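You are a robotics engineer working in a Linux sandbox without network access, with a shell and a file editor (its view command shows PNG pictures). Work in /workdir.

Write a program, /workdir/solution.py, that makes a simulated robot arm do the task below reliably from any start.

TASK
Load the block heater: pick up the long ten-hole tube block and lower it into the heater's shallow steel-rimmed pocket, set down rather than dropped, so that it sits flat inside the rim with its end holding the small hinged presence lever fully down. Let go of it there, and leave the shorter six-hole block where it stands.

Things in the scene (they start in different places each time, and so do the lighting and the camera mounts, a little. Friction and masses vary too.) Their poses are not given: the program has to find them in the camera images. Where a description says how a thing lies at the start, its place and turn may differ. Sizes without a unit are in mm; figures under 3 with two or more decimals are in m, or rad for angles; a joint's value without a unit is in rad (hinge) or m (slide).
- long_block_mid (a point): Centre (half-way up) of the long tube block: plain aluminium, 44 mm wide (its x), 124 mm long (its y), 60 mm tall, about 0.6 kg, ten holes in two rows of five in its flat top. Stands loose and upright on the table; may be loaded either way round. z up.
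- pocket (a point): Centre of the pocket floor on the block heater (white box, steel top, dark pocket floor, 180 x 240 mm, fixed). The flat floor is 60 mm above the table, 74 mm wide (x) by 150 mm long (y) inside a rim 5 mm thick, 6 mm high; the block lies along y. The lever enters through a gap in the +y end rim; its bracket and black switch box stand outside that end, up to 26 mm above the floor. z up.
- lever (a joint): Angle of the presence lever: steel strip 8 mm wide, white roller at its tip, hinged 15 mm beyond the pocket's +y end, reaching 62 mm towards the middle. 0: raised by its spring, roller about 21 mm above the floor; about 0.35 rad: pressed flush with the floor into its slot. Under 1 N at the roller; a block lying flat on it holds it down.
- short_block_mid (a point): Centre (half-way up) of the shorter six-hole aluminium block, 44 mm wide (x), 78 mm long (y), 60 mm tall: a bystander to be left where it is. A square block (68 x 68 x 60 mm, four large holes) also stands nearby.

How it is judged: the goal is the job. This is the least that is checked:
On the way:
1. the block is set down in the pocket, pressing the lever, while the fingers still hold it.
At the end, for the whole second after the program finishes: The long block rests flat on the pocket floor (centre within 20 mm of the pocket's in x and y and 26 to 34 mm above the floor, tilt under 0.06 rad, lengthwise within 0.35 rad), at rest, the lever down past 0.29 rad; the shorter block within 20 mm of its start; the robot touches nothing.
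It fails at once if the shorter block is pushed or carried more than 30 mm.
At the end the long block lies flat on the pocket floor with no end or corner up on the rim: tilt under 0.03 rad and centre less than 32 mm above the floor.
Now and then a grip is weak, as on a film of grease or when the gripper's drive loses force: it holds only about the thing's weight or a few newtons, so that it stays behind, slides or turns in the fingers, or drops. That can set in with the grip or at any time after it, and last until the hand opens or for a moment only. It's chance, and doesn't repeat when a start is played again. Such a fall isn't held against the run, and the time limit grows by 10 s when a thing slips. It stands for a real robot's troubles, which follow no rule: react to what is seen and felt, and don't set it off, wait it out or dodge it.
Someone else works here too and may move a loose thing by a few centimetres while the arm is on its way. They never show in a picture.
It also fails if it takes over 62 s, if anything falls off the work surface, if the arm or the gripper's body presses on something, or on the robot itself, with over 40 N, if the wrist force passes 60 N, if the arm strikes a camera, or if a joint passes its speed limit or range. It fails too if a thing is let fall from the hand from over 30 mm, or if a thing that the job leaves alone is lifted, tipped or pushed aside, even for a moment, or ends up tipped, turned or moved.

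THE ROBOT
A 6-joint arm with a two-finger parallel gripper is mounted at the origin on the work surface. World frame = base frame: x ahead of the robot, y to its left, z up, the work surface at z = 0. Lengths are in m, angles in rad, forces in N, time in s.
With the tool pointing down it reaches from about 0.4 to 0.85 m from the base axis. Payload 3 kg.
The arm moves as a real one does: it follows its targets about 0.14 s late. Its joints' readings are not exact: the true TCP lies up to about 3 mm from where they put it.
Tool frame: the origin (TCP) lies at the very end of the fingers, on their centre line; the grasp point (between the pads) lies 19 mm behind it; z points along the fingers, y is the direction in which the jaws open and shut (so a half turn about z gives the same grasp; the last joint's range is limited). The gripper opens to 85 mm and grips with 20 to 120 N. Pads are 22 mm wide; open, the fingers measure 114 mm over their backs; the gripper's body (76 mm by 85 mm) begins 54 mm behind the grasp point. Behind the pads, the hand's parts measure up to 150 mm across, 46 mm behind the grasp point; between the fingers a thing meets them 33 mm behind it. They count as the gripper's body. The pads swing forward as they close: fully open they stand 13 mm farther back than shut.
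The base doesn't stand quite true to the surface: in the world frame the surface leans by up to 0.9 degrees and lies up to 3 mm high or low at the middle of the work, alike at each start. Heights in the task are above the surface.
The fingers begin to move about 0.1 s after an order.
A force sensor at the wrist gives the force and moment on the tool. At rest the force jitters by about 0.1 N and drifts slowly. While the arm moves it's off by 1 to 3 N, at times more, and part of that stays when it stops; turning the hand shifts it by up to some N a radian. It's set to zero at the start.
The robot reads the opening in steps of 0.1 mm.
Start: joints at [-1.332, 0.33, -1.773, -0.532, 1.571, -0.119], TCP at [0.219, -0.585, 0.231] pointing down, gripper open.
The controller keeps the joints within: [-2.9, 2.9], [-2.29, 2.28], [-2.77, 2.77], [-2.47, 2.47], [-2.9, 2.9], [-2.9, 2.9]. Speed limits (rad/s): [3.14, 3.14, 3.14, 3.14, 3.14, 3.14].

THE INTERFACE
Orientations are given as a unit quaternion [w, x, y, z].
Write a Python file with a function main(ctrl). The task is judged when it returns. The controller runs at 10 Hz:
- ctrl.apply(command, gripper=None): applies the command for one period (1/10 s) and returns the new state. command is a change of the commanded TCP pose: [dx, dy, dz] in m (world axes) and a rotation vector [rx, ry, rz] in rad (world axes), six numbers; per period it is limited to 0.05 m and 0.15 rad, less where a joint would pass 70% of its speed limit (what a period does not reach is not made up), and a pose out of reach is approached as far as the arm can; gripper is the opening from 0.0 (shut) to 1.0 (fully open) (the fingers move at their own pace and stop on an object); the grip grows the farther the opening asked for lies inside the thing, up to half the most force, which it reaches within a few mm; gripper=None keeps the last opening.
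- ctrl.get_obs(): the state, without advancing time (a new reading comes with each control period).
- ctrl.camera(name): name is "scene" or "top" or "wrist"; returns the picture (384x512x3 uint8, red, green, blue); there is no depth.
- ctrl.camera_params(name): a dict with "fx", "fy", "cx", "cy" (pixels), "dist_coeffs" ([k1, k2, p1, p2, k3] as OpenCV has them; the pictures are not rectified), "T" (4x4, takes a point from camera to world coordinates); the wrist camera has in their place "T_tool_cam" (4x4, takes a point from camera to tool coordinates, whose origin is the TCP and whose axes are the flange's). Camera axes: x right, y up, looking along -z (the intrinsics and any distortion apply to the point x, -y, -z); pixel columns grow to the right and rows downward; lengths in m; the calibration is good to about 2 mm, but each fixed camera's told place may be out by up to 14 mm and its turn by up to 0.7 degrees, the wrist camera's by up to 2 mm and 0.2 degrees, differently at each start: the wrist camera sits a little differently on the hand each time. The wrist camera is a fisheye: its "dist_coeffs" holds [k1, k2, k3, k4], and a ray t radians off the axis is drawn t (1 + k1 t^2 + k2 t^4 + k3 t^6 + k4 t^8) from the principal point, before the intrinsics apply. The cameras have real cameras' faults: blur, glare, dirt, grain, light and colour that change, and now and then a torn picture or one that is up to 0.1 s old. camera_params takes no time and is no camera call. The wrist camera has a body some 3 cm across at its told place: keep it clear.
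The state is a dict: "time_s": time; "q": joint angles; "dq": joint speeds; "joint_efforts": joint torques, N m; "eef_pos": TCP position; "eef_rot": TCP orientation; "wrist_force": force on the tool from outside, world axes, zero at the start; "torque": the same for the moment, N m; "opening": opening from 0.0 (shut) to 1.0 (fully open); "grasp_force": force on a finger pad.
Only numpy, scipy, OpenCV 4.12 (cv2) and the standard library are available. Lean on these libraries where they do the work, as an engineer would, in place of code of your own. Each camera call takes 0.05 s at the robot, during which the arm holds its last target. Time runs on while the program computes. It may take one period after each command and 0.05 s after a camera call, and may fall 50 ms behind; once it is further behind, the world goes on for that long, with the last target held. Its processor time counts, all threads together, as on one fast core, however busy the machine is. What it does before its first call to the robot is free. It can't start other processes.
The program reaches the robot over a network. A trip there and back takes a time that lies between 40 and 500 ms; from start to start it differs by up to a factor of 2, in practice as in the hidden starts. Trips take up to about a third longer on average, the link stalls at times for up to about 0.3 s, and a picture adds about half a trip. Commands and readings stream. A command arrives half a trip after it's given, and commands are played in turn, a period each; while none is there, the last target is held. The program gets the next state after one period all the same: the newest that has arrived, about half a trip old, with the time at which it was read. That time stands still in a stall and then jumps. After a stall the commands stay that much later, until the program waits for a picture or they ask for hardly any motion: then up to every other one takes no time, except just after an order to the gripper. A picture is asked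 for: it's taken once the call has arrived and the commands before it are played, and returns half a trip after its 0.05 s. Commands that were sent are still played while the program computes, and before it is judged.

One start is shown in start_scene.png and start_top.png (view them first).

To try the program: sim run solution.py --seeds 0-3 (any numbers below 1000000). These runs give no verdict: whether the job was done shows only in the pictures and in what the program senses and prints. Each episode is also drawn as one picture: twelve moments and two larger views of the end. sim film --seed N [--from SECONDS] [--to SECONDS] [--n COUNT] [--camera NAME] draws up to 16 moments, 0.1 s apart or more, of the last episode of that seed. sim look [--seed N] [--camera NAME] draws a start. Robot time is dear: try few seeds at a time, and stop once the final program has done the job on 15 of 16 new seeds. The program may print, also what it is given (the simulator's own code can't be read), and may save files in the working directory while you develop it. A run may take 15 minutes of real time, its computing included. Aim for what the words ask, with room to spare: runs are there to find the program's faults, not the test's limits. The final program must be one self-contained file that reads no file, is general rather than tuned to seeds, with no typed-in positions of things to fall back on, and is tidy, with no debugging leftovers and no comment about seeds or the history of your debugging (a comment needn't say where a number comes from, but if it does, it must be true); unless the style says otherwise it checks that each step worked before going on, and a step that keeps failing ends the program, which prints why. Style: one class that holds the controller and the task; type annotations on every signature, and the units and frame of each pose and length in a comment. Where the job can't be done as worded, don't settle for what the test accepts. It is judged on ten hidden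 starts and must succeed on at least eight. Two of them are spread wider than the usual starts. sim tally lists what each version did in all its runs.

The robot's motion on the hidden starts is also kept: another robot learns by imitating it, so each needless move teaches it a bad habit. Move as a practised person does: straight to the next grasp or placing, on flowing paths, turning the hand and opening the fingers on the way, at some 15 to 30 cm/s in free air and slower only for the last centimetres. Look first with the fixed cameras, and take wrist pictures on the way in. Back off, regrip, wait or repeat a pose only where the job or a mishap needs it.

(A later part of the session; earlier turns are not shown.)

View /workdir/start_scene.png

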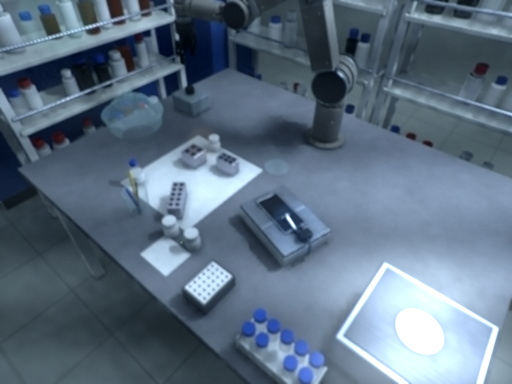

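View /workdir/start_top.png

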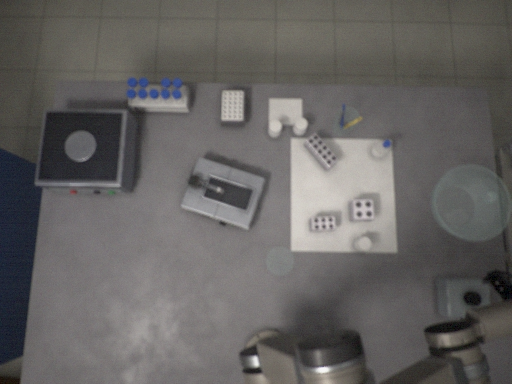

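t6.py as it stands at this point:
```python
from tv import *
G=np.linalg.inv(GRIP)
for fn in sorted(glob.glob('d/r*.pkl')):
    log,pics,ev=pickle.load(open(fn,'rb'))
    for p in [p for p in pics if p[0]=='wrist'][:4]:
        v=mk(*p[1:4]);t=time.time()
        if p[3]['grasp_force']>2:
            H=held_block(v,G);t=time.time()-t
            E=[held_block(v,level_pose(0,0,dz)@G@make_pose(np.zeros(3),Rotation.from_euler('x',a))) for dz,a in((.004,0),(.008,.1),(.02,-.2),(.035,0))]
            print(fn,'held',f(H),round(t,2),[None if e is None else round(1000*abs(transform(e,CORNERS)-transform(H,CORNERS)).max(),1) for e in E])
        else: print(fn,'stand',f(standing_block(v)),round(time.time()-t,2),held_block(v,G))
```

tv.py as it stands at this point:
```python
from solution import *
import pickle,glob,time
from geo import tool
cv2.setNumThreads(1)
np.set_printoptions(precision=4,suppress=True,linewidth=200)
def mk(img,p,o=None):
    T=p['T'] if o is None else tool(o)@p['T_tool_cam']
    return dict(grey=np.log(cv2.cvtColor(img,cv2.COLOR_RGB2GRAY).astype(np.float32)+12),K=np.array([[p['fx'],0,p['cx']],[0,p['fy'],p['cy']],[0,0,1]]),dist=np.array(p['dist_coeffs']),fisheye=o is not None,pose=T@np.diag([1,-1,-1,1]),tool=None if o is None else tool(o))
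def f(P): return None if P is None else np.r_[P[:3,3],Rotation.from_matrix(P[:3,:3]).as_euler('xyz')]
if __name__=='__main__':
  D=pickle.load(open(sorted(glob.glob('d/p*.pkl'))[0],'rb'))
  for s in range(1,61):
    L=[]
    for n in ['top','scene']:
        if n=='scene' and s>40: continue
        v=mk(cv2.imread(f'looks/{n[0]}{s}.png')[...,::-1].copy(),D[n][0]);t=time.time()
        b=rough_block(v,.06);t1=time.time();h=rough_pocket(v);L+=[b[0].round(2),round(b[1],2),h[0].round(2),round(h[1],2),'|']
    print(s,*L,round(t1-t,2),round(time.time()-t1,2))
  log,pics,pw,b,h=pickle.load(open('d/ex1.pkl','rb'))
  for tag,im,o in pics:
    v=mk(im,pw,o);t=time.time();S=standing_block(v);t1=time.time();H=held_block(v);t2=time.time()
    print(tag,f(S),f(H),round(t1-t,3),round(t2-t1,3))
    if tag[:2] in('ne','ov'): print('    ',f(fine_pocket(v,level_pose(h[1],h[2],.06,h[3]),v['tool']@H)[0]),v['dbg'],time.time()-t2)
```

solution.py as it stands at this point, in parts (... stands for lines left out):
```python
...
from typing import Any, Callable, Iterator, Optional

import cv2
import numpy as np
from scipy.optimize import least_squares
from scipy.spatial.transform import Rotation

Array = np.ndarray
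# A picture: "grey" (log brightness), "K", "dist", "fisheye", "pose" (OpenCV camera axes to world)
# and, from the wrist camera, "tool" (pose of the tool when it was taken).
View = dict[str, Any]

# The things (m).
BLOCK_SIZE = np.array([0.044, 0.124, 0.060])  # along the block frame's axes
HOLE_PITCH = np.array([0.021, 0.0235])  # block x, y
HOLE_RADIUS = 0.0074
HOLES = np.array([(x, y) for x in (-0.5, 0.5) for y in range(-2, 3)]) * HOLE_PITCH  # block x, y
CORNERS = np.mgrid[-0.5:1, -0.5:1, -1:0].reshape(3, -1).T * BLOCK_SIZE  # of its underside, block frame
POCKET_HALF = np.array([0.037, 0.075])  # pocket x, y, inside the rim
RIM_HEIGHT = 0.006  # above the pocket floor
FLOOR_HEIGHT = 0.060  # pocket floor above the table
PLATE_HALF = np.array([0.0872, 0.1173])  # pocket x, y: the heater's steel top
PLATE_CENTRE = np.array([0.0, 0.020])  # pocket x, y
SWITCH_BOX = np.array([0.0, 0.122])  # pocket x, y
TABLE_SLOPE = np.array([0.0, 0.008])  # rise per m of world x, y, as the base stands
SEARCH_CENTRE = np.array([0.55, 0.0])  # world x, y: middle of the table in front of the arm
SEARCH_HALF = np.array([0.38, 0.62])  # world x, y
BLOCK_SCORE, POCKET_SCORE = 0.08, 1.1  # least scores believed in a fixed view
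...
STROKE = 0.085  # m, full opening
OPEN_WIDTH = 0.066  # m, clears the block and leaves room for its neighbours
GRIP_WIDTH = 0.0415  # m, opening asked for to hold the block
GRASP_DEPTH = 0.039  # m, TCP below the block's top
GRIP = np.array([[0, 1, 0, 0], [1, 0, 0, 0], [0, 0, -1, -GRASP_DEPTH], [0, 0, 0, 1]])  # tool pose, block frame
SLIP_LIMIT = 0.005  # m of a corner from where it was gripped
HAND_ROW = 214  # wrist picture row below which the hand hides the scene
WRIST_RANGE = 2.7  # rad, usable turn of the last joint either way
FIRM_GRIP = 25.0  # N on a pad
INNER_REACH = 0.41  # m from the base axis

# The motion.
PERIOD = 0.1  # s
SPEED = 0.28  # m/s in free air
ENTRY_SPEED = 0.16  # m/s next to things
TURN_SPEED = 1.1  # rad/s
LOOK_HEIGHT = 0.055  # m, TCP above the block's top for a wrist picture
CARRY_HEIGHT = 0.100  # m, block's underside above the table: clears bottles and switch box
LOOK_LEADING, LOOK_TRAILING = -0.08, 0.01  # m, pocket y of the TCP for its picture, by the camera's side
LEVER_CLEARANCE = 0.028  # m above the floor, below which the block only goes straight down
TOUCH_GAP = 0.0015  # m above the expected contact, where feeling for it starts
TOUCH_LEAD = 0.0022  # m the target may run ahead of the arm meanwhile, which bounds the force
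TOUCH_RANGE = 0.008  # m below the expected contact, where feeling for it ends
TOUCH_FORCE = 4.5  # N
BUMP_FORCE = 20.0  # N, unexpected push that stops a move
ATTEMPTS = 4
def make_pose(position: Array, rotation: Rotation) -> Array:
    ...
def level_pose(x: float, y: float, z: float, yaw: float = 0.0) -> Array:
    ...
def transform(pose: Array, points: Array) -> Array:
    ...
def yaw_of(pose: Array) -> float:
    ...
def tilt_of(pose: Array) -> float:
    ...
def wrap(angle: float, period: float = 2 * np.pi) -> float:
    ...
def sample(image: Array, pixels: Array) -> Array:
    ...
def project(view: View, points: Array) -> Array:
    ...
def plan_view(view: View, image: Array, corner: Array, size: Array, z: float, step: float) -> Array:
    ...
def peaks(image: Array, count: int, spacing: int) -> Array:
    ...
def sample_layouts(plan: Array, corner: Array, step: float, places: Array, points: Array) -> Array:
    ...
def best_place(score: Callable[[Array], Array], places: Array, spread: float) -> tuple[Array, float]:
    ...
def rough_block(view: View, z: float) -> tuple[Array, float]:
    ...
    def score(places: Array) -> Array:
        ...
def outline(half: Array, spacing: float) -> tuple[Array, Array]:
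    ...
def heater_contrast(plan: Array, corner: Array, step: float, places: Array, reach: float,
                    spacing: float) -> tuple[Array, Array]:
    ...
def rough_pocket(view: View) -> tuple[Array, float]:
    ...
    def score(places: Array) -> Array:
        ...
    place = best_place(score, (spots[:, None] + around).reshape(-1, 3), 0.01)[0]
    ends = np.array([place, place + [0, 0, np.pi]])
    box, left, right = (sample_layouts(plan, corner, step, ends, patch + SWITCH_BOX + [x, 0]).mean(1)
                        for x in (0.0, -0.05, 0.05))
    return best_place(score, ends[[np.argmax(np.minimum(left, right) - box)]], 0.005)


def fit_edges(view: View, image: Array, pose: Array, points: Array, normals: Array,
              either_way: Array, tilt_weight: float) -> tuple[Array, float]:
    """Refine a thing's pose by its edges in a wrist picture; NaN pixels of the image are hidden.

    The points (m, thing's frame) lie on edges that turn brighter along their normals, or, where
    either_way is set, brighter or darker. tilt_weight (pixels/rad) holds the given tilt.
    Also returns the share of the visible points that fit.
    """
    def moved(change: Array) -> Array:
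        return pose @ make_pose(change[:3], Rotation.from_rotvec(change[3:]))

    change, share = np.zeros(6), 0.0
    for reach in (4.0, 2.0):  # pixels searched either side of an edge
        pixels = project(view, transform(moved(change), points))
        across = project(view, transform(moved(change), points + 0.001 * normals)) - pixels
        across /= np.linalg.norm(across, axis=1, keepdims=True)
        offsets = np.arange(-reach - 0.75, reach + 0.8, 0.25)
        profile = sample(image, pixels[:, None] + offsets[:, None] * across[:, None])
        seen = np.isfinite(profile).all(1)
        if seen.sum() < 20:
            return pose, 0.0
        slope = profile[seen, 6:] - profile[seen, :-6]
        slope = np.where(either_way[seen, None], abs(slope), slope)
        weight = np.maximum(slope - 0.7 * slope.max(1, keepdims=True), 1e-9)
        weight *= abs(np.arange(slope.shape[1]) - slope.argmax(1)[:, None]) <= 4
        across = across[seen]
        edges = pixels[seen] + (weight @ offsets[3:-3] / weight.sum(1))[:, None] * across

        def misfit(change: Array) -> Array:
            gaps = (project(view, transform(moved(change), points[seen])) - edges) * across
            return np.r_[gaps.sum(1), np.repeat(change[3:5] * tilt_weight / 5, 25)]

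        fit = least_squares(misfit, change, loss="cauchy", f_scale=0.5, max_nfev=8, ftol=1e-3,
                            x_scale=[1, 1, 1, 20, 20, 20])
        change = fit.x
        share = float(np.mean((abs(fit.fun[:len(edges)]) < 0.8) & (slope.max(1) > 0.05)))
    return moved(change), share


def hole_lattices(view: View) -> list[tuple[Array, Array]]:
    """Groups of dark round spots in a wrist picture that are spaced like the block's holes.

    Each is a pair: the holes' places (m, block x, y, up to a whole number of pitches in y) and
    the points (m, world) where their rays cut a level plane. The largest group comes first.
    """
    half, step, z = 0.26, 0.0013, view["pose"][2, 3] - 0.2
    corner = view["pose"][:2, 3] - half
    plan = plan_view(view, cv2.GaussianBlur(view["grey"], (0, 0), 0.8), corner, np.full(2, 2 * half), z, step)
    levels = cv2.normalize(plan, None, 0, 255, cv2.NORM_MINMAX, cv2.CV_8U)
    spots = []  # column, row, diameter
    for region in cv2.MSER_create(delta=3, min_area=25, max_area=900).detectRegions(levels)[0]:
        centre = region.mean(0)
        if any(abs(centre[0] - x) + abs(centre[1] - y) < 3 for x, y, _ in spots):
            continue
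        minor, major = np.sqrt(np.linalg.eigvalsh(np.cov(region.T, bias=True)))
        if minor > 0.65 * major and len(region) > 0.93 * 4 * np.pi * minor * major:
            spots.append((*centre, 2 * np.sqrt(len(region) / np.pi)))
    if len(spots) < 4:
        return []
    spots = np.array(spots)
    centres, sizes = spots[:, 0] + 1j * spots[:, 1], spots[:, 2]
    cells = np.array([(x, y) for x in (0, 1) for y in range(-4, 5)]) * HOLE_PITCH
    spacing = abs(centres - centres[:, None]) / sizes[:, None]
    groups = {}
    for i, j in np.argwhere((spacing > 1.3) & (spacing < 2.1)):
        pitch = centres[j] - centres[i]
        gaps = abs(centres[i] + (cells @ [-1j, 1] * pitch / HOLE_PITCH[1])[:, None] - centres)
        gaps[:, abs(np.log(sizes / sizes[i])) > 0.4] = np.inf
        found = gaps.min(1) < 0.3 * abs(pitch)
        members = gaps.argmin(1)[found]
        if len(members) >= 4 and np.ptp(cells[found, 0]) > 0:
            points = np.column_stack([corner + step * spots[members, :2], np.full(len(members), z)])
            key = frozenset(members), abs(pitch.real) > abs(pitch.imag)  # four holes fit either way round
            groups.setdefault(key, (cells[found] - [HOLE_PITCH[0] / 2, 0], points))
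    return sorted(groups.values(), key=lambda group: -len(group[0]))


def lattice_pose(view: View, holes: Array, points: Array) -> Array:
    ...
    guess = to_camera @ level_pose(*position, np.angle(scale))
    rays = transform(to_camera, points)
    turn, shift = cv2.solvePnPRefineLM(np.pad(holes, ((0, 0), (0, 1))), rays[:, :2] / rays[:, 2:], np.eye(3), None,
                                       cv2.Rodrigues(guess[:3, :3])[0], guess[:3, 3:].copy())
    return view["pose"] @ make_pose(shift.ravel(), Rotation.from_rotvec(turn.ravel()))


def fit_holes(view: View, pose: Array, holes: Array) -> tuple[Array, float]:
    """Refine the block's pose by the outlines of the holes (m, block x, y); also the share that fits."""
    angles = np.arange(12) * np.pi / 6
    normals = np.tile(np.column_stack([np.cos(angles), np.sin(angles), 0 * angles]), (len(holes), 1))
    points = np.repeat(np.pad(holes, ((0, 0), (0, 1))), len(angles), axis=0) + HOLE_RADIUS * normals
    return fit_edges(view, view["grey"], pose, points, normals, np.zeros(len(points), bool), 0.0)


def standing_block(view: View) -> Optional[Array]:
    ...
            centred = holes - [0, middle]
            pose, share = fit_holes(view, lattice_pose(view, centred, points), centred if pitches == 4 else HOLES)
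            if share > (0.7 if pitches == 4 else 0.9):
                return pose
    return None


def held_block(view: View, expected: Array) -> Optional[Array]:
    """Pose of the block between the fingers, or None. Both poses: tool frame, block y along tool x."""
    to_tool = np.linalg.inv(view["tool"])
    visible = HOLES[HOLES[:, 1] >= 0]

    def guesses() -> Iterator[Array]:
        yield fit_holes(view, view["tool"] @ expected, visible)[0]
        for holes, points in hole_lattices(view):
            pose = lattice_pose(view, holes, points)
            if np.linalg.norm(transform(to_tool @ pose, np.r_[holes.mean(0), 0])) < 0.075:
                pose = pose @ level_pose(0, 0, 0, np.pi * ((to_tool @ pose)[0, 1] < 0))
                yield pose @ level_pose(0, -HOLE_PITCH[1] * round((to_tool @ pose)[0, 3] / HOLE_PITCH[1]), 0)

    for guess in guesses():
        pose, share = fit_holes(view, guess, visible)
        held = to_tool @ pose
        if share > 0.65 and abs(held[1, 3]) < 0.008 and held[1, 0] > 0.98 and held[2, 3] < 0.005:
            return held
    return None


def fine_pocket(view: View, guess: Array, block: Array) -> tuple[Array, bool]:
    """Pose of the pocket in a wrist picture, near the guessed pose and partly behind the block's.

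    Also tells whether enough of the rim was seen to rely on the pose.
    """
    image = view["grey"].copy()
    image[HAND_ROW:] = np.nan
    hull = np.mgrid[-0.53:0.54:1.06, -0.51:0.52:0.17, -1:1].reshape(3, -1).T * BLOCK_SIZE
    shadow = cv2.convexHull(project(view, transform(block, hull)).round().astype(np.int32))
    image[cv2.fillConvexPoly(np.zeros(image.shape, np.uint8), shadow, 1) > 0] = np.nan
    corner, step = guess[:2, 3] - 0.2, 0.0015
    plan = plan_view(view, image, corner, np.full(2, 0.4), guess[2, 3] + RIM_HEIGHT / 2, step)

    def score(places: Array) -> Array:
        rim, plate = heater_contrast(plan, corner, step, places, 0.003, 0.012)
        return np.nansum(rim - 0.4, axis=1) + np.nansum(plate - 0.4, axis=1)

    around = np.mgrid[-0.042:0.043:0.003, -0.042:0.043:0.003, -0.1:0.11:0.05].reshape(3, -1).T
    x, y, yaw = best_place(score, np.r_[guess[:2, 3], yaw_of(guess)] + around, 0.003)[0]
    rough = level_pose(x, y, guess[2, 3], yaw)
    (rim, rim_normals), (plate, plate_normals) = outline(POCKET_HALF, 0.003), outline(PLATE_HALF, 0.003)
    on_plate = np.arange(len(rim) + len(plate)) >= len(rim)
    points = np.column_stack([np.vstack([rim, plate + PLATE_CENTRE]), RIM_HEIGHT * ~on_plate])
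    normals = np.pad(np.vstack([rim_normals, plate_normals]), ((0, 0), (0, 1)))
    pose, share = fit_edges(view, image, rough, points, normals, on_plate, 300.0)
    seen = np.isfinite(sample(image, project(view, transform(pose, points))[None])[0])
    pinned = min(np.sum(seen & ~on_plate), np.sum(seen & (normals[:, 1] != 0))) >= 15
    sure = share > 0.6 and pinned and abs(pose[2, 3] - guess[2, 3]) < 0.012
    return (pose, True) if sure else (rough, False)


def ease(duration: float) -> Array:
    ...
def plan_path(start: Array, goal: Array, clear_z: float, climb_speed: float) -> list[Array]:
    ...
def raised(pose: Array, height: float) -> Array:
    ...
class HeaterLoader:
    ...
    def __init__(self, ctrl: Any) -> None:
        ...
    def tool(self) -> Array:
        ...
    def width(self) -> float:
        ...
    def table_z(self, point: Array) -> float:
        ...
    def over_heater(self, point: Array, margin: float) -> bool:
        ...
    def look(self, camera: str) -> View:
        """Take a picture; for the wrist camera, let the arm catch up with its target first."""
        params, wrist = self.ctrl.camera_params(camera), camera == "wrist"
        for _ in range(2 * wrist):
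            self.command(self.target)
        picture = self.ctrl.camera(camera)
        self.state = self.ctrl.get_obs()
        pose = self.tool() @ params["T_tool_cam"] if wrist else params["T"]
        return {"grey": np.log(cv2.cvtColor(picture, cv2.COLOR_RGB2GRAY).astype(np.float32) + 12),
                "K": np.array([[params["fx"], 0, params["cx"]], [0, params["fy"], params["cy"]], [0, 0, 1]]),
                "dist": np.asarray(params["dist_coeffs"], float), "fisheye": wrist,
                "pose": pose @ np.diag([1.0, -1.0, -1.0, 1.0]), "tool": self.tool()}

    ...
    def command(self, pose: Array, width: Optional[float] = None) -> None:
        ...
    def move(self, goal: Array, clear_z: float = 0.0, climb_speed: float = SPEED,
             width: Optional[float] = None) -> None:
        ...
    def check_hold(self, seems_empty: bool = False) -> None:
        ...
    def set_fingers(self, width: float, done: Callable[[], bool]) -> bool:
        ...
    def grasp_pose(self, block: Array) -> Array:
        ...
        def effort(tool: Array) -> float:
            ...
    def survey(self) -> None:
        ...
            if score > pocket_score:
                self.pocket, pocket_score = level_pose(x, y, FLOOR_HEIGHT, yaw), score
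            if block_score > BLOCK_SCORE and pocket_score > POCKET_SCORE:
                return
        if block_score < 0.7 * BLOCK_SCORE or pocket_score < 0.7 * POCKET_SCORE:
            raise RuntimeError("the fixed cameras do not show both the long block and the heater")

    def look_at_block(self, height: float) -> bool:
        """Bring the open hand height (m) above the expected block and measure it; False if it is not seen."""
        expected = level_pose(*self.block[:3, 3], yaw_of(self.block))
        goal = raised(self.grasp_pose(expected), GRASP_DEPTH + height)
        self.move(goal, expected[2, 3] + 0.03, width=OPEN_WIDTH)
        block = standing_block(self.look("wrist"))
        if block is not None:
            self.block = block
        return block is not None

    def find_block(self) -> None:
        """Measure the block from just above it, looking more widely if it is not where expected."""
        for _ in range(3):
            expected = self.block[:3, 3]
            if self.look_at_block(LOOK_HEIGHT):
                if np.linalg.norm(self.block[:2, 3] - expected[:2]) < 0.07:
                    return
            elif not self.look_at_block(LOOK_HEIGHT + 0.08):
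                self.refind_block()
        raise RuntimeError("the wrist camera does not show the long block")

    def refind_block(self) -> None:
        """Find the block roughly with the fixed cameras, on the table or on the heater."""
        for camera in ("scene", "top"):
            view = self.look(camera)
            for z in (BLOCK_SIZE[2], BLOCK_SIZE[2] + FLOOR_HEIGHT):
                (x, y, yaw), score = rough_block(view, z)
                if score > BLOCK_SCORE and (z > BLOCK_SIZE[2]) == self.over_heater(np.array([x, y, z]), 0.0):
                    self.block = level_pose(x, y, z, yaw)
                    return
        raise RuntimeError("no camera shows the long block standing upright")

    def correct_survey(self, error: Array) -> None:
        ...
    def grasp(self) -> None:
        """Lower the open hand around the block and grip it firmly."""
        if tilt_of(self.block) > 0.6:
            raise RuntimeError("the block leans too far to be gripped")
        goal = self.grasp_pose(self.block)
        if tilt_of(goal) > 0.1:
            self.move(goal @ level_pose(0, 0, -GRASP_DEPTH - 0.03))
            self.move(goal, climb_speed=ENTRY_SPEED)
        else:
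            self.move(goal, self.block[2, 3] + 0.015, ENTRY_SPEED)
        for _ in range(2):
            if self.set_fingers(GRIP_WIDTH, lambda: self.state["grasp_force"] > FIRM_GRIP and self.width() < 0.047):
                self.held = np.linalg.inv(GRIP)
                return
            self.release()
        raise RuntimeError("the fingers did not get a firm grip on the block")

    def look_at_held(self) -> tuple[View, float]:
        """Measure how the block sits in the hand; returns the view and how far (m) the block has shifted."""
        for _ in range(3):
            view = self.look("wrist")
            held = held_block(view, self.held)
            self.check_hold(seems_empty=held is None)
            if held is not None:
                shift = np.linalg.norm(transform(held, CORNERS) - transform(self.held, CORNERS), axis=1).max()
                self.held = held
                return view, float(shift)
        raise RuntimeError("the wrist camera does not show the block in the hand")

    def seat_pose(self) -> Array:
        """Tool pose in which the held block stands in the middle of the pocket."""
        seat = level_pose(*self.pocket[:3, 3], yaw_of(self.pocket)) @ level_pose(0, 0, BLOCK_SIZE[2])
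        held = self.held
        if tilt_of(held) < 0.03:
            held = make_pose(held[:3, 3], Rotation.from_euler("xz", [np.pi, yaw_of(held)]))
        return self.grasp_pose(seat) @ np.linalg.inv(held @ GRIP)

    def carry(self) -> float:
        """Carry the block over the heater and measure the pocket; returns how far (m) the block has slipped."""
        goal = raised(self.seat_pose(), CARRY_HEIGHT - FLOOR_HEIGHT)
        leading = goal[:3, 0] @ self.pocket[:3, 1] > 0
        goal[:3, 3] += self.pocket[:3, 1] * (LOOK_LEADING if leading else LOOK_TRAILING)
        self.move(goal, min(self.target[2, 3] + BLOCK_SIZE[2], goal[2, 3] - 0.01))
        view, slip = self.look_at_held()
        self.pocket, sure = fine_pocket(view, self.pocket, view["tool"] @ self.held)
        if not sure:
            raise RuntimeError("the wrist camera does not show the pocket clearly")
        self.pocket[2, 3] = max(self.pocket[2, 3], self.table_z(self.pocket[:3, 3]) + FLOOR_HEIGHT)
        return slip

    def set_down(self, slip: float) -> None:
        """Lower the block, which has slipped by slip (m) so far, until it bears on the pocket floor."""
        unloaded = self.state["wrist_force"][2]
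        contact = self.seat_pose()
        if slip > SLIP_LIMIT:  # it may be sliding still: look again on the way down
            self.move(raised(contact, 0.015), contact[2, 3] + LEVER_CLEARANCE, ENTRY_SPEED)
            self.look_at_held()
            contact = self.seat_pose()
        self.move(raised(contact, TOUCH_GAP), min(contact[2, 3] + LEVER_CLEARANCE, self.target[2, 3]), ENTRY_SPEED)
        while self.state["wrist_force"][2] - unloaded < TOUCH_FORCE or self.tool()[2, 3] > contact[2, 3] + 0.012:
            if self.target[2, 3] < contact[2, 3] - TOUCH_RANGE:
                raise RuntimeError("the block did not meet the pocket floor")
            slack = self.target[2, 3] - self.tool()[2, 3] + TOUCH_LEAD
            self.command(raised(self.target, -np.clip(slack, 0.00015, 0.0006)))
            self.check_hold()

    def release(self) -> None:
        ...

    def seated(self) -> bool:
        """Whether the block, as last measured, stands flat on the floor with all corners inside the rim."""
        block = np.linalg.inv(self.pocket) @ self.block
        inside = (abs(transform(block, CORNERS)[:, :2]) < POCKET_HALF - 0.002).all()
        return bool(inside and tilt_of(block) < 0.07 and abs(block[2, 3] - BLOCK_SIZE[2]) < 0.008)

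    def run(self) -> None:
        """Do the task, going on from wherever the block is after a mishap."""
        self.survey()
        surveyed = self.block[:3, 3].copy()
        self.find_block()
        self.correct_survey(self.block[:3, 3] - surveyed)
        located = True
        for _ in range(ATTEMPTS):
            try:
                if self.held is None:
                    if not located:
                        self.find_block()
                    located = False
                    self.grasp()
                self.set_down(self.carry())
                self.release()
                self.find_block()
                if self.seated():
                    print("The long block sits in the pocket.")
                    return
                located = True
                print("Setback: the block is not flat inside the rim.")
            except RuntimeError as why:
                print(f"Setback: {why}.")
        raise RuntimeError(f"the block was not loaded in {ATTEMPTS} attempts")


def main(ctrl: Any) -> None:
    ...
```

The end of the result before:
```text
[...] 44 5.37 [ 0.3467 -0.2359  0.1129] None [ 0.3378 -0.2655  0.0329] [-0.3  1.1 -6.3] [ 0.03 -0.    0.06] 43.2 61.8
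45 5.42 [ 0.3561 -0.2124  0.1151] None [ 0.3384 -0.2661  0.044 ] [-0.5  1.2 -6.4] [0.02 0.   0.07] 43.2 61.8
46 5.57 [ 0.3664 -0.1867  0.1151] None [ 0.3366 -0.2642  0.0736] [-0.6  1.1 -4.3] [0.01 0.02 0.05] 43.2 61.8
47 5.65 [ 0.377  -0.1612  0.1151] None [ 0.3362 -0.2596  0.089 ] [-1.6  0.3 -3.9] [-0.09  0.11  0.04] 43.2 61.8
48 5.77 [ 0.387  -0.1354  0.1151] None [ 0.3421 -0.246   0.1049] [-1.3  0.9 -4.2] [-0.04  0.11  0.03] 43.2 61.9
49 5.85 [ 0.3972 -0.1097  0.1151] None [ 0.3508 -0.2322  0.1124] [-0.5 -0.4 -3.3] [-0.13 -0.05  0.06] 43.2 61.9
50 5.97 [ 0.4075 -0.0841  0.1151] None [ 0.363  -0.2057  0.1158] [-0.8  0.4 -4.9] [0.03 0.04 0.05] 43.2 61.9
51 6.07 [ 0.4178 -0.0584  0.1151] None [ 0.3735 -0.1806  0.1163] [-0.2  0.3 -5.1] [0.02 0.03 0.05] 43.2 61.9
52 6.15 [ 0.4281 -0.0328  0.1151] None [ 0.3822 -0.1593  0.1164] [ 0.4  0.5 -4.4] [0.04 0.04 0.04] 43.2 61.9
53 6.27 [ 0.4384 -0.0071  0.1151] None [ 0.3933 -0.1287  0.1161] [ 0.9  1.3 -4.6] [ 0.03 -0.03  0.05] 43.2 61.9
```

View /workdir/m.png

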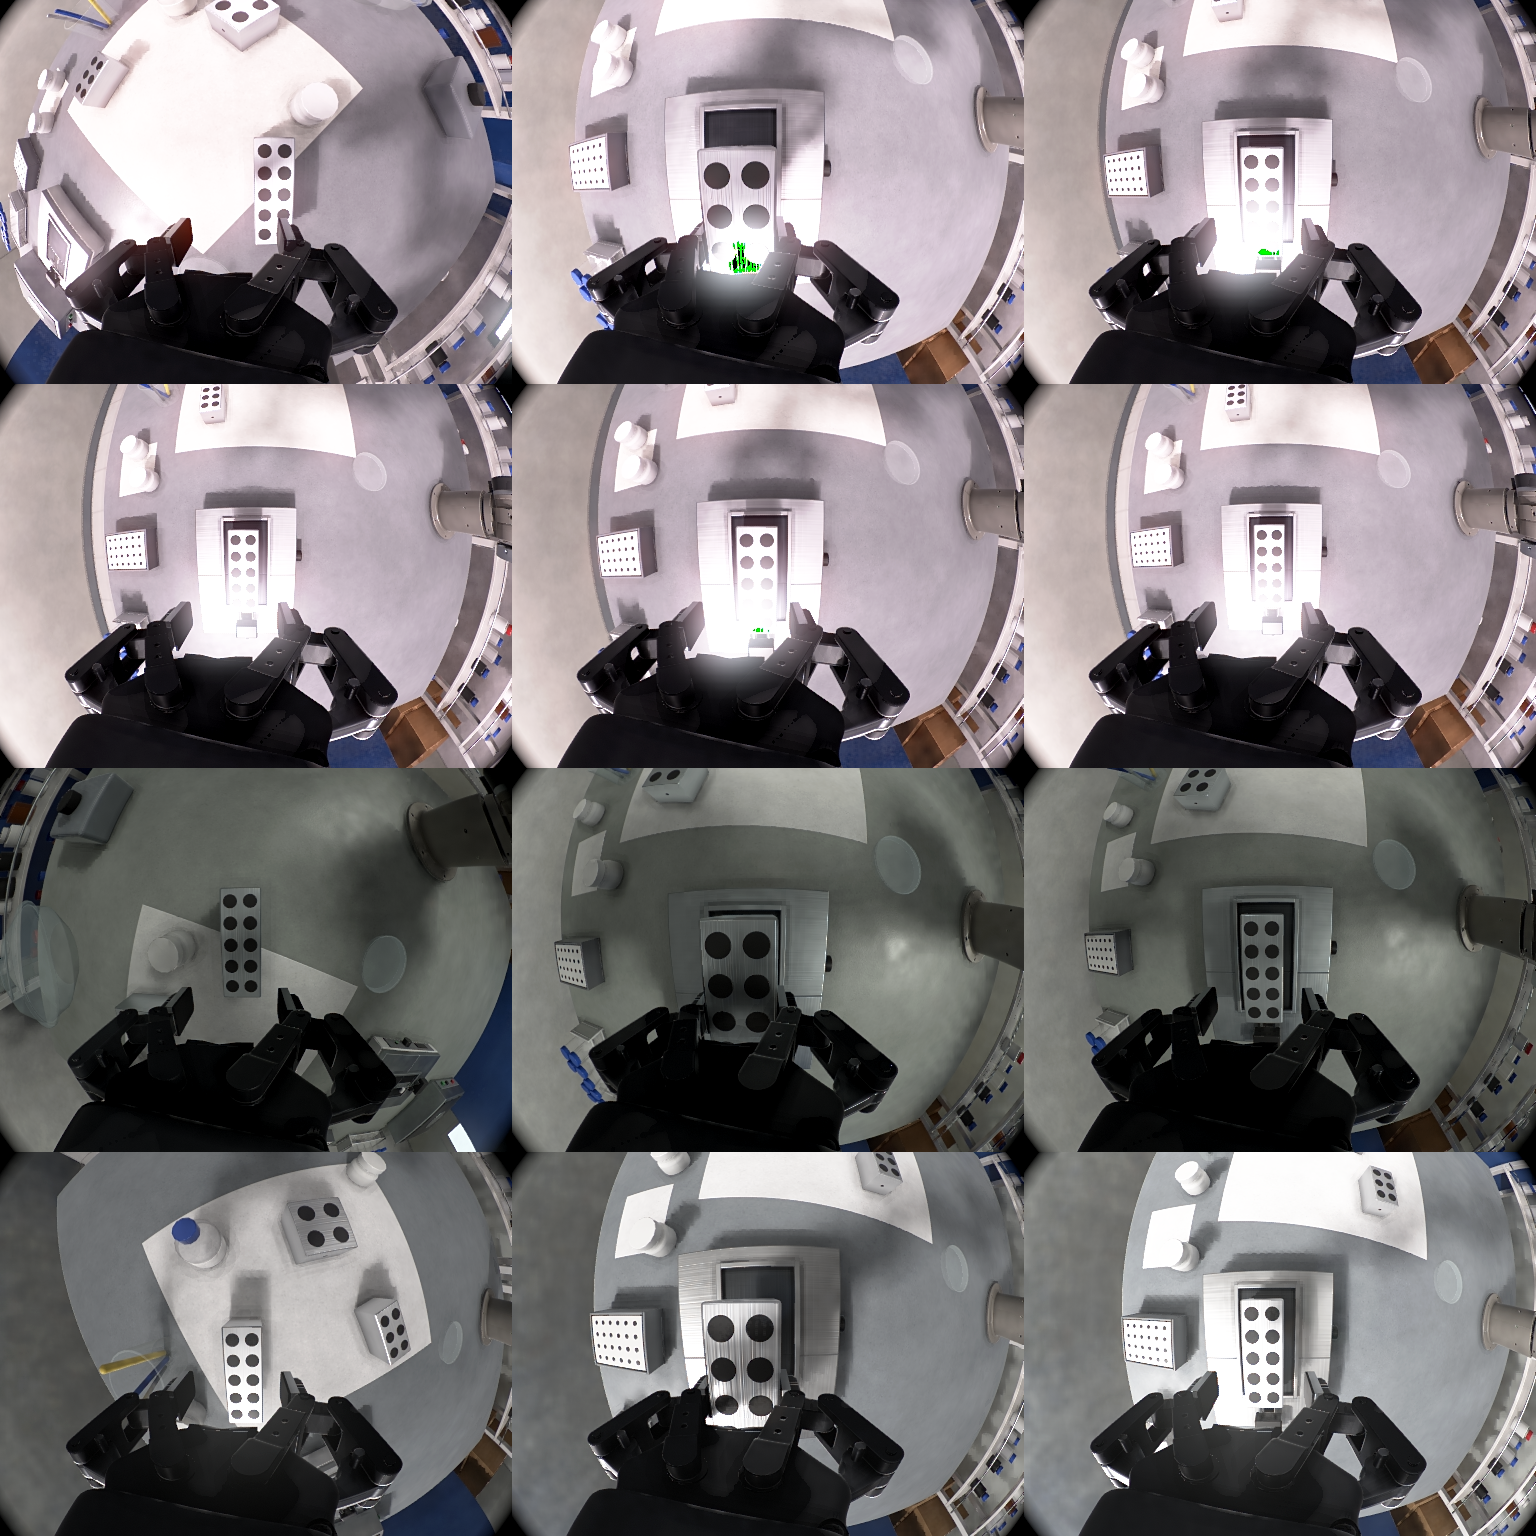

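```bash
cd /workdir; python3 - <<'E'
s=open('solution.py').read()
def rep(a,b):
    global s
    assert s.count(a)==1,(s.count(a),a); s=s.replace(a,b)
def between(a,b,new):
    global s
    i=s.index(a); j=s.index(b,i); s=s[:i]+new+s[j:]
between("def fit_edges","def hole_lattices",'''def fit_edges(view: View, image: Array, pose: Array, points: Array, normals: Array,
              either_way: Array, tilt_weight: float) -> tuple[Array, Array, Array]:
    """Refine a thing's pose by its edges in a wrist picture; NaN pixels of the image are hidden.

    The points (m, thing's frame) lie on edges that turn brighter along their normals, or, where
    either_way is set, brighter or darker. tilt_weight (pixels/rad) holds the given tilt.
    Also returns which points are in sight, and which of them fit.
    """
    def moved(change: Array) -> Array:
        return pose @ make_pose(change[:3], Rotation.from_rotvec(change[3:]))

    change, fits = np.zeros(6), np.zeros(len(points), bool)
    for reach in (4.0, 2.0):  # pixels searched either side of an edge
        pixels = project(view, transform(moved(change), points))
        across = project(view, transform(moved(change), points + 0.001 * normals)) - pixels
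        across /= np.linalg.norm(across, axis=1, keepdims=True)
        offsets = np.arange(-reach - 0.75, reach + 0.8, 0.25)
        profile = sample(image, pixels[:, None] + offsets[:, None] * across[:, None])
        seen = np.isfinite(profile).all(1)
        slope = np.nan_to_num(profile[:, 6:] - profile[:, :-6])
        slope = np.where(either_way[:, None], abs(slope), slope)
        used = seen & (slope.max(1) > 0.06)
        if used.sum() < 20:
            return pose, seen, fits
        slope, across = slope[used], across[used]
        weight = np.maximum(slope - 0.7 * slope.max(1, keepdims=True), 0)
        weight *= abs(np.arange(slope.shape[1]) - slope.argmax(1)[:, None]) <= 4
        edges = pixels[used] + (weight @ offsets[3:-3] / weight.sum(1))[:, None] * across

        def misfit(change: Array) -> Array:
            gaps = (project(view, transform(moved(change), points[used])) - edges) * across
            return np.r_[gaps.sum(1), np.repeat(change[3:5] * tilt_weight / 5, 25)]  # split: not taken for outliers

        fit = least_squares(misfit, change, loss="cauchy", f_scale=0.5, max_nfev=8, ftol=1e-3,
                            x_scale=[1, 1, 1, 20, 20, 20])
        change = fit.x
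    fits[used] = abs(fit.fun[:len(edges)]) < 0.8
    return moved(change), seen, fits


''')
between("def fit_holes","def held_block",'''def fit_holes(view: View, pose: Array, holes: Array, tilt_weight: float = 0.0) -> tuple[Array, Array]:
    """Refine the block's pose by the outlines of the holes (m, block x, y); also returns those that fit."""
    angles = np.arange(12) * np.pi / 6
    normals = np.tile(np.column_stack([np.cos(angles), np.sin(angles), 0 * angles]), (len(holes), 1))
    points = np.repeat(np.pad(holes, ((0, 0), (0, 1))), len(angles), axis=0) + HOLE_RADIUS * normals
    pose, _, fits = fit_edges(view, view["grey"], pose, points, normals, np.zeros(len(points), bool), tilt_weight)
    return pose, holes[fits.reshape(len(holes), -1).mean(1) > 0.7]


def standing_block(view: View) -> Optional[Array]:
    """Pose of the long block in a wrist picture that shows holes at both its ends, or None."""
    for holes, points in hole_lattices(view)[:4]:
        first, last = (round(end / HOLE_PITCH[1]) for end in (holes[:, 1].min(), holes[:, 1].max()))
        for middle in range(last - 2, first + 3):  # a group may lack holes at either end
            guess = lattice_pose(view, holes - [0, middle * HOLE_PITCH[1]], points)
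            pose, fitting = fit_holes(view, guess, HOLES)
            if len(fitting) >= 7 and np.ptp(fitting[:, 1]) > 3.5 * HOLE_PITCH[1]:
                return pose
    return None


def placed_block(view: View, expected: Array) -> Optional[Array]:
    """Pose of the block if a wrist picture shows some of its holes next to the expected pose, or None."""
    pose = fit_holes(view, expected, HOLES, 30.0)[0]
    pose, fitting = fit_holes(view, pose, HOLES, 30.0)
    return pose if len(fitting) >= 4 and np.linalg.norm(pose[:3, 3] - expected[:3, 3]) < 0.007 else None


''')
rep("""        pose, share = fit_holes(view, guess, visible)
        held = to_tool @ pose
        if share > 0.65 and""","""        pose, fitting = fit_holes(view, guess, visible)
        held = to_tool @ pose
        if len(fitting) >= 4 and""")
between("    pose, share = fit_edges(view, image, rough","    pinned =","    pose, seen, fits = fit_edges(view, image, rough, points, normals, on_plate, 300.0)\n")
between("    pinned =","    return (pose, True)","""    pinned = min(np.sum(fits & group) for group in (~on_plate, normals[:, 0] != 0, normals[:, 1] != 0)) >= 12
    sure = pinned and fits.sum() > 0.55 * seen.sum() and abs(pose[2, 3] - guess[2, 3]) < 0.012
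""")
rep('''        return {"grey": np.log(cv2.cvtColor(picture, cv2.COLOR_RGB2GRAY).astype(np.float32) + 12),''','''        grey = cv2.cvtColor(picture, cv2.COLOR_RGB2GRAY).astype(np.float32)
        return {"grey": np.log((grey + 12) / (285 - grey) if wrist else grey + 12),''')
rep('''# A picture: "grey" (log brightness), "K", "dist", "fisheye", "pose" (OpenCV camera axes to world)
# and, from the wrist camera, "tool" (pose of the tool when it was taken).''','''# A picture: "grey" (log brightness; from the wrist camera, highlights are stretched against glare),
# "K", "dist", "fisheye", "pose" (OpenCV camera axes to world), "tool" (tool pose when it was taken).''')
between("    def look_at_block","    def refind_block",'''    def look_at_block(self, offset: Array) -> View:
        """Picture with the open hand offset (m, tool frame) from its usual place above the expected block."""
        expected = level_pose(*self.block[:3, 3], yaw_of(self.block))
        goal = raised(self.grasp_pose(expected), GRASP_DEPTH + LOOK_HEIGHT) @ level_pose(*offset)
        self.move(goal, expected[2, 3] + 0.03, width=OPEN_WIDTH)
        return self.look("wrist")

    def find_block(self) -> None:
        """Measure the block from close above, looking more widely if it is not seen where expected."""
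        for _ in range(2):
            for offset in LOOK_OFFSETS:
                block = standing_block(self.look_at_block(offset))
                if block is not None:
                    near = np.linalg.norm(block[:2, 3] - self.block[:2, 3]) < 0.07
                    self.block = block
                    if near:
                        return
                    break
            else:
                self.refind_block()
        raise RuntimeError("the wrist camera does not show the long block")

''')
rep("CARRY_HEIGHT = ","LOOK_OFFSETS = np.array([[0, 0, 0], [-0.07, 0, -0.06], [0.03, -0.06, -0.09]])  # m, tool frame: views tried in turn\nCARRY_HEIGHT = ")
between("        for _ in range(3):\n            view = self.look","    def seat_pose",'''        for _ in range(2):
            view = self.look("wrist")
            held = held_block(view, self.held)
            self.check_hold(seems_empty=held is None)
            if held is not None:
                shift = np.linalg.norm(transform(held, CORNERS) - transform(self.held, CORNERS), axis=1).max()
                self.held = held
                return view, float(shift)
        if self.state["grasp_force"] > FULL_GRIP:  # the holes are lost in glare, but the pads feel no change
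            return view, 0.0
        raise RuntimeError("the wrist camera does not show the block in the hand")

''')
rep("FIRM_GRIP = 25.0  # N on a pad","FIRM_GRIP = 25.0  # N on a pad, enough to lift the block\nFULL_GRIP = 55.0  # N on a pad, reached only while the block fills the pads")
between("    def run(self)","def main(",'''    def inspect(self) -> None:
        """Withdraw the hand from the block just set down, and measure the block."""
        view = self.look_at_block(LOOK_OFFSETS[0])
        block = placed_block(view, self.block)
        if block is None:
            block = standing_block(view)
        if block is None:
            self.find_block()
        else:
            self.block = block

    def load(self) -> None:
        """Take the block, located or already in the hand, to the pocket and leave it there."""
        if self.held is None:
            self.grasp()
        self.set_down(self.carry())
        self.release()

    def run(self) -> None:
        """Do the task, going on from wherever the block is after a mishap."""
        self.survey()
        surveyed = self.block[:3, 3].copy()
        self.find_block()
        self.correct_survey(self.block[:3, 3] - surveyed)
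        for _ in range(ATTEMPTS):
            try:
                self.load()
            except RuntimeError as why:
                print(f"Setback: {why}.")
                if self.held is None:
                    self.find_block()
                continue
            self.inspect()
            if self.seated():
                print("The long block sits in the pocket.")
                return
            print("Setback: the block is not flat inside the rim.")
        raise RuntimeError(f"the block was not loaded in {ATTEMPTS} attempts")


''')
open('solution.py','w').write(s)
t=open('tv.py').read()
t=t.replace("    return dict(grey=np.log(cv2.cvtColor(img,cv2.COLOR_RGB2GRAY).astype(np.float32)+12),","    g=cv2.cvtColor(img,cv2.COLOR_RGB2GRAY).astype(np.float32)\n    return dict(grey=np.log(g+12 if o is None else (g+12)/(285-g)),")
open('tv.py','w').write(t)
E
cat > t6.py <<'E'
from tv import *
G=np.linalg.inv(GRIP);rng=np.random.default_rng(0)
for fn in sorted(glob.glob('d/r*.pkl')):
    log,pics,ev=pickle.load(open(fn,'rb'));C=[e for e in ev if e[0]=='carry'];S=[e for e in ev if e[0]=='set_down']
    for p in [p for p in pics if p[0]=='wrist'][:6]:
        v=mk(*p[1:4]);t=time.time()
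        if p[3]['grasp_force']>2:
            H=held_block(v,G);t=time.time()-t
            E=[held_block(v,level_pose(0,0,dz)@G@make_pose(np.zeros(3),Rotation.from_euler('x',a))) for dz,a in((.004,0),(.008,.1),(.02,-.2))]
            print(fn,'held',f(H),round(t,2),[None if e is None else float(round(1000*abs(transform(e,CORNERS)-transform(H,CORNERS)).max(),1)) for e in E])
            if C:
              P=C[0][3];r=[fine_pocket(v,level_pose(*P[:3,3],yaw_of(P))@level_pose(*rng.uniform(-.03,.03,2),rng.uniform(-.003,.003),rng.uniform(-.06,.06)),v['tool']@H) for k in range(4)]
              print('       pocket',[((f(q[0])-f(P))[:3]*1000).round(1).tolist()+[bool(q[1])] for q in r])
        else:
            print(fn,'stand',f(standing_block(v)),round(time.time()-t,2),held_block(v,G))
            if S and p[4]>S[0][1]: print('       placed',f(placed_block(v,tool(S[0][5])@G)))
E
OPENBLAS_NUM_THREADS=1 python3 t6.py
```

```text
d/r1799217815.pkl stand [ 0.4953 -0.0939  0.0534 -0.0103  0.0061 -2.041 ] 0.06 None
d/r1799217815.pkl held [-0.0003  0.0011 -0.0391  3.1357 -0.0032  1.5699] 0.05 [0.0, 0.0, 0.0]
       pocket [[-0.2, -0.5, 2.6, True], [-0.2, -0.5, 2.6, True], [-0.2, -0.6, 2.6, True], [-0.2, -0.5, 2.6, True]]
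d/r1799217815.pkl stand [ 0.549   0.1537  0.1166 -0.0013 -0.0051  2.8304] 0.09 None
       placed [ 0.549   0.1537  0.1166  0.0014  0.0023 -0.3111]
d/r1799217817.pkl stand [ 0.6342 -0.1139  0.0545  0.0017 -0.0028  1.8521] 0.08 None
d/r1799217817.pkl held [-0.0004  0.0013 -0.0392 -3.1388 -0.0014  1.5736] 0.02 [0.0, 0.0, 0.0]
       pocket [[0.2, 0.8, -0.5, True], [0.2, 0.7, -0.4, True], [0.2, 0.6, -0.3, True], [0.2, 0.7, -0.4, True]]
d/r1799217817.pkl stand [ 0.5037  0.0885  0.1173 -0.0074 -0.0003  2.8259] 0.05 None
       placed [ 0.5037  0.0885  0.1173  0.0068  0.0003 -0.3156]
d/r1799217819.pkl stand [ 0.5698 -0.2835  0.054  -0.0066  0.0026 -2.1413] 0.04 None
d/r1799218070.pkl stand [ 0.5006 -0.2633  0.0537  0.0093  0.0006  1.2691] 0.06 None
d/r1799218070.pkl held [-0.0009  0.0005 -0.039   3.1392 -0.0077  1.5743] 0.04 [0.0, 0.0, 0.0]
       pocket [[-0.0, -0.0, -0.0, True], [-0.0, -0.0, -0.0, True], [-0.0, -0.0, -0.0, True], [-0.0, -0.0, -0.0, True]]
d/r1799218070.pkl stand [ 0.5917  0.1336  0.1179  0.0138 -0.0023 -0.2156] 0.05 None
       placed [ 0.5917  0.1336  0.118  -0.0119  0.0015  2.9258]
d/r1799218072.pkl stand [ 0.586  -0.0732  0.0561 -0.0084 -0.0026 -2.7255] 0.06 None
d/r1799218072.pkl held [ 0.0003  0.0016 -0.0396 -3.1354 -0.0052  1.5722] 0.03 [0.0, 0.1, 0.0]
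       pocket [[0.0, -0.0, -0.1, True], [-0.1, 0.0, -0.1, True], [-0.3, 0.0, -0.0, True], [0.0, -0.0, -0.1, True]]
d/r1799218072.pkl stand [ 0.6152  0.2424  0.121  -0.0045 -0.0038  3.0471] 0.07 None
       placed [ 0.6152  0.2424  0.121  -0.0038 -0.002   3.047 ]
d/r1799218080.pkl stand [ 0.6612 -0.1531  0.0531  0.0066 -0.0089  1.5185] 0.05 None
d/r1799218080.pkl held [-0.0005  0.0015 -0.0393 -3.1351 -0.0132  1.5765] 0.03 [0.0, 0.1, 0.0]
d/r1799218080.pkl held [-0.0005  0.0015 -0.0394 -3.1343 -0.0177  1.5773] 0.03 [0.0, 0.1, 0.0]
d/r1799218080.pkl held [-0.0005  0.0015 -0.0393 -3.1332 -0.0166  1.5772] 0.03 [0.0, 0.1, 0.0]
d/r1799218080.pkl held [-0.0005  0.0015 -0.0393 -3.1335 -0.0157  1.577 ] 0.05 [0.0, 0.0, 0.0]
d/r1799218080.pkl held [-0.0005  0.0015 -0.0393 -3.1333 -0.0173  1.5774] 0.03 [0.0, 0.1, 0.0]
d/r1822029.pkl stand [ 0.6612 -0.1531  0.0531  0.0066 -0.0121  1.5182] 0.05 None
d/r1822029.pkl held [-0.0005  0.0015 -0.0394 -3.1359 -0.0145  1.5765] 0.03 [0.0, 0.0, 0.0]
       pocket [[0.0, 0.2, -0.0, True], [0.0, 0.2, 0.0, True], [0.0, 0.2, 0.0, True], [0.0, 0.2, 0.1, True]]
d/r1822029.pkl stand [ 0.4881  0.176   0.1176  0.008   0.0061 -0.1634] 0.05 None
       placed [ 0.4881  0.176   0.1175  0.0076  0.0034 -0.1634]
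d/r1822097.pkl stand [ 0.3355 -0.2637  0.0512 -0.0002 -0.012   1.9514] 0.04 None
d/r1822097.pkl held [ 0.0006 -0.0001 -0.0401  3.1412 -0.      1.5731] 0.03 [0.0, 0.1, 0.1]
       pocket [[3.4, -0.8, 0.2, False], [2.9, -1.9, 1.3, False], [1.5, -2.1, 2.6, False], [3.0, -2.0, 2.9, False]]
d/r1822097.pkl stand [ 0.498   0.1286  0.1163 -0.0083 -0.0049 -3.0674] 0.05 None
       placed [ 0.498   0.1286  0.1164 -0.0073 -0.0029 -3.0676]
d/r1822171.pkl stand [ 0.675  -0.1914  0.0534  0.0072  0.0123 -0.4177] 0.05 None
d/r1822171.pkl held [ 0.0012  0.0018 -0.0406  3.1357 -0.0014  1.5702] 0.03 [0.0, 0.0, 6.8]
       pocket [[0.0, -0.0, -0.2, True], [0.0, -0.0, -0.2, True], [0.0, -0.0, -0.2, True], [0.0, -0.1, -0.2, True]]
d/r1822171.pkl stand [ 0.6337  0.1206  0.1177  0.0049 -0.0077  0.1086] 0.06 None
       placed [ 0.6337  0.1206  0.1178 -0.004   0.004  -3.0331]
d/r1824458.pkl stand [ 0.7093 -0.1023  0.0544 -0.01   -0.0075  2.5307] 0.05 None
d/r1824458.pkl held [ 0.0007  0.0008 -0.0401  3.1256  0.0019  1.5702] 0.03 [0.0, 0.0, 0.0]
       pocket [[0.0, 0.0, 0.2, True], [0.0, -0.0, -0.0, True], [0.0, -0.0, -0.1, True], [0.0, -0.0, -0.2, True]]
d/r1824458.pkl stand [ 0.3992  0.2958  0.1204  0.0048  0.0009 -0.1315] 0.04 None
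       placed [ 0.3992  0.2958  0.1205 -0.004  -0.0002  3.01  ]
d/r1825945.pkl stand [ 0.5498 -0.229   0.0545 -0.0016  0.0037 -2.0551] 0.05 None
d/r1825945.pkl stand [ 0.5482 -0.2318  0.0542 -0.0045  0.0099 -2.0558] 0.04 None
d/r1825945.pkl held [-0.001   0.0016 -0.0387 -3.1405 -0.0017  1.5739] 0.03 [0.0, 0.0, 0.0]
       pocket [[0.0, -0.1, -0.6, True], [-0.0, -0.1, -0.5, True], [0.0, -0.0, -0.4, True], [0.0, -0.0, -0.5, True]]
d/r1825945.pkl stand [ 0.6373  0.2068  0.119   0.0012  0.0104 -2.8532] 0.06 None
       placed [ 0.6373  0.2068  0.119   0.001   0.0072 -2.8529]
d/r1827143.pkl stand [ 0.3433 -0.2239  0.0527  0.0121 -0.0211  0.7667] 0.04 None
d/r1827143.pkl held [ 0.0018 -0.0004 -0.04   -3.1316 -0.0016  1.5668] 0.03 [0.0, 0.0, 0.5]
       pocket [[0.1, -0.0, -0.2, True], [0.1, 0.0, -0.2, True], [0.1, 0.0, -0.3, True], [0.1, 0.0, -0.2, True]]
d/r1827143.pkl stand None 0.11 None
       placed [ 0.5846  0.1701  0.116  -0.0031 -0.0081 -3.1331]
d/r1827143.pkl stand [0.5843 0.1698 0.1155 0.0091 0.0296 0.0087] 0.07 None
       placed [ 0.5843  0.1698  0.1156 -0.0046 -0.0025 -3.1349]
d/r1827143.pkl stand None 0.06 None
       placed [ 0.5834  0.1713  0.1133  0.0038  0.0052 -3.1393]
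d/r1827143.pkl stand None 0.3 None
       placed [ 0.5851  0.1699  0.1156  0.0108  0.0003 -3.1348]
```

```bash
cd /workdir; python3 - <<'E'
s=open('solution.py').read()
def rep(a,b):
    global s
    assert s.count(a)==1,(s.count(a),a); s=s.replace(a,b)
def between(a,b,new):
    global s
    i=s.index(a); j=s.index(b,i); s=s[:i]+new+s[j:]
rep('''        yield fit_holes(view, view["tool"] @ expected, visible)[0]
''','''        pose = fit_holes(view, view["tool"] @ expected, visible)[0]
        if corner_shift(to_tool @ pose, expected) < SLIP_LIMIT:
            yield pose
''')
rep("shift = np.linalg.norm(transform(held, CORNERS) - transform(self.held, CORNERS), axis=1).max()","shift = corner_shift(held, self.held)")
rep("return view, float(shift)","return view, shift")
rep("def wrap(",'''def corner_shift(block: Array, other: Array) -> float:
    """The farthest (m) that a lower corner lies apart between two poses of the block, in one frame."""
    return float(np.linalg.norm(transform(block, CORNERS) - transform(other, CORNERS), axis=1).max())


def wrap(''')
rep("    sure = pinned","    print([np.sum(fits & group) for group in (~on_plate, normals[:, 0] != 0, normals[:, 1] != 0)],np.sum(seen&~on_plate),fits.sum()/seen.sum())\n    sure = pinned")
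between("        goal = raised(self.seat_pose(), CARRY","    def set_down",'''        slip = 0.0
        for _ in range(2):
            goal = raised(self.seat_pose(), CARRY_HEIGHT - FLOOR_HEIGHT)
            leading = goal[:3, 0] @ self.pocket[:3, 1] > 0
            goal[:3, 3] += self.pocket[:3, 1] * (LOOK_LEADING if leading else LOOK_TRAILING)
            self.move(goal, min(self.target[2, 3] + BLOCK_SIZE[2], goal[2, 3] - 0.01))
            view, shift = self.look_at_held()
            slip += shift
            self.pocket, sure = fine_pocket(view, self.pocket, view["tool"] @ self.held)
            if sure:
                self.pocket[2, 3] = max(self.pocket[2, 3], self.table_z(self.pocket[:3, 3]) + FLOOR_HEIGHT)
                return slip
        raise RuntimeError("the wrist camera does not show the pocket clearly")

''')
open('solution.py','w').write(s)
E
OPENBLAS_NUM_THREADS=1 python3 t6.py | grep -v -e stand -e placed | uniq | awk '/^\[/{c++; if(c%4!=1) next} {print}'
```

```text
d/r1799217815.pkl held [-0.0003  0.0011 -0.0391  3.1357 -0.0032  1.5699] 0.04 [0.0, 0.0, 0.0]
[np.int64(67), np.int64(201), np.int64(63)] 77 0.9198606271777003
       pocket [[-0.2, -0.5, 2.6, True], [-0.2, -0.5, 2.6, True], [-0.2, -0.6, 2.6, True], [-0.2, -0.5, 2.6, True]]
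d/r1799217817.pkl held [-0.0004  0.0013 -0.0392 -3.1388 -0.0014  1.5736] 0.05 [0.0, 0.0, 0.0]
[np.int64(72), np.int64(179), np.int64(53)] 72 0.8721804511278195
       pocket [[0.2, 0.8, -0.5, True], [0.2, 0.7, -0.4, True], [0.2, 0.6, -0.3, True], [0.2, 0.7, -0.4, True]]
d/r1799218070.pkl held [-0.0009  0.0005 -0.039   3.1392 -0.0077  1.5743] 0.03 [0.0, 0.0, 0.0]
[np.int64(54), np.int64(98), np.int64(77)] 54 0.9668508287292817
       pocket [[-0.0, -0.0, -0.0, True], [-0.0, -0.0, -0.0, True], [-0.0, -0.0, -0.0, True], [-0.0, -0.0, -0.0, True]]
d/r1799218072.pkl held [ 0.0003  0.0016 -0.0396 -3.1354 -0.0052  1.5722] 0.04 [0.0, 0.0, 0.0]
[np.int64(48), np.int64(99), np.int64(76)] 49 0.9831460674157303
       pocket [[0.0, -0.0, -0.1, True], [-0.1, 0.0, -0.1, True], [-0.3, 0.0, -0.0, True], [0.0, -0.0, -0.1, True]]
d/r1799218080.pkl held [-0.0005  0.0015 -0.0393 -3.1351 -0.0132  1.5765] 0.04 [0.0, 0.0, 0.0]
d/r1799218080.pkl held [-0.0005  0.0015 -0.0394 -3.1343 -0.0177  1.5773] 0.03 [0.0, 0.0, 0.0]
d/r1799218080.pkl held [-0.0005  0.0015 -0.0393 -3.1332 -0.0166  1.5772] 0.03 [0.0, 0.0, 0.0]
d/r1799218080.pkl held [-0.0005  0.0015 -0.0393 -3.1335 -0.0157  1.577 ] 0.03 [0.0, 0.0, 0.0]
d/r1799218080.pkl held [-0.0005  0.0015 -0.0393 -3.1333 -0.0173  1.5774] 0.03 [0.0, 0.0, 0.0]
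d/r1822029.pkl held [-0.0005  0.0015 -0.0394 -3.1359 -0.0145  1.5765] 0.03 [0.0, 0.0, 0.0]
       pocket [[0.0, 0.2, -0.0, True], [0.0, 0.2, 0.0, True], [0.0, 0.2, 0.0, True], [0.0, 0.2, 0.1, True]]
d/r1822097.pkl held [ 0.0006 -0.0001 -0.0401  3.1412 -0.      1.5731] 0.03 [0.1, 0.1, 0.1]
[np.int64(0), np.int64(63), np.int64(52)] 0 0.9745762711864406
       pocket [[3.4, -0.8, 0.2, False], [2.9, -1.9, 1.3, False], [1.5, -2.1, 2.6, False], [3.0, -2.0, 2.9, False]]
d/r1822171.pkl held [ 0.0012  0.0018 -0.0406  3.1357 -0.0014  1.5702] 0.03 [0.1, 0.1, 0.1]
[np.int64(57), np.int64(122), np.int64(72)] 63 0.9651741293532339
       pocket [[0.0, -0.0, -0.2, True], [0.0, -0.0, -0.2, True], [0.0, -0.0, -0.2, True], [0.0, -0.1, -0.2, True]]
d/r1824458.pkl held [ 0.0007  0.0008 -0.0401  3.1256  0.0019  1.5702] 0.04 [0.0, 0.0, 0.0]
[np.int64(60), np.int64(101), np.int64(71)] 63 0.86
       pocket [[0.0, 0.0, 0.2, True], [0.0, -0.0, -0.0, True], [0.0, -0.0, -0.1, True], [0.0, -0.0, -0.2, True]]
d/r1825945.pkl held [-0.001   0.0016 -0.0387 -3.1405 -0.0017  1.5739] 0.06 [0.0, 0.0, 0.0]
[np.int64(40), np.int64(88), np.int64(77)] 40 0.9593023255813954
       pocket [[0.0, -0.1, -0.6, True], [-0.0, -0.1, -0.5, True], [0.0, -0.0, -0.4, True], [0.0, -0.0, -0.5, True]]
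d/r1827143.pkl held [ 0.0018 -0.0004 -0.04   -3.1316 -0.0016  1.5668] 0.03 [0.5, 0.5, 0.5]
[np.int64(42), np.int64(99), np.int64(77)] 42 0.9565217391304348
       pocket [[0.1, -0.0, -0.2, True], [0.1, 0.0, -0.2, True], [0.1, 0.0, -0.3, True], [0.1, 0.0, -0.2, True]]
```

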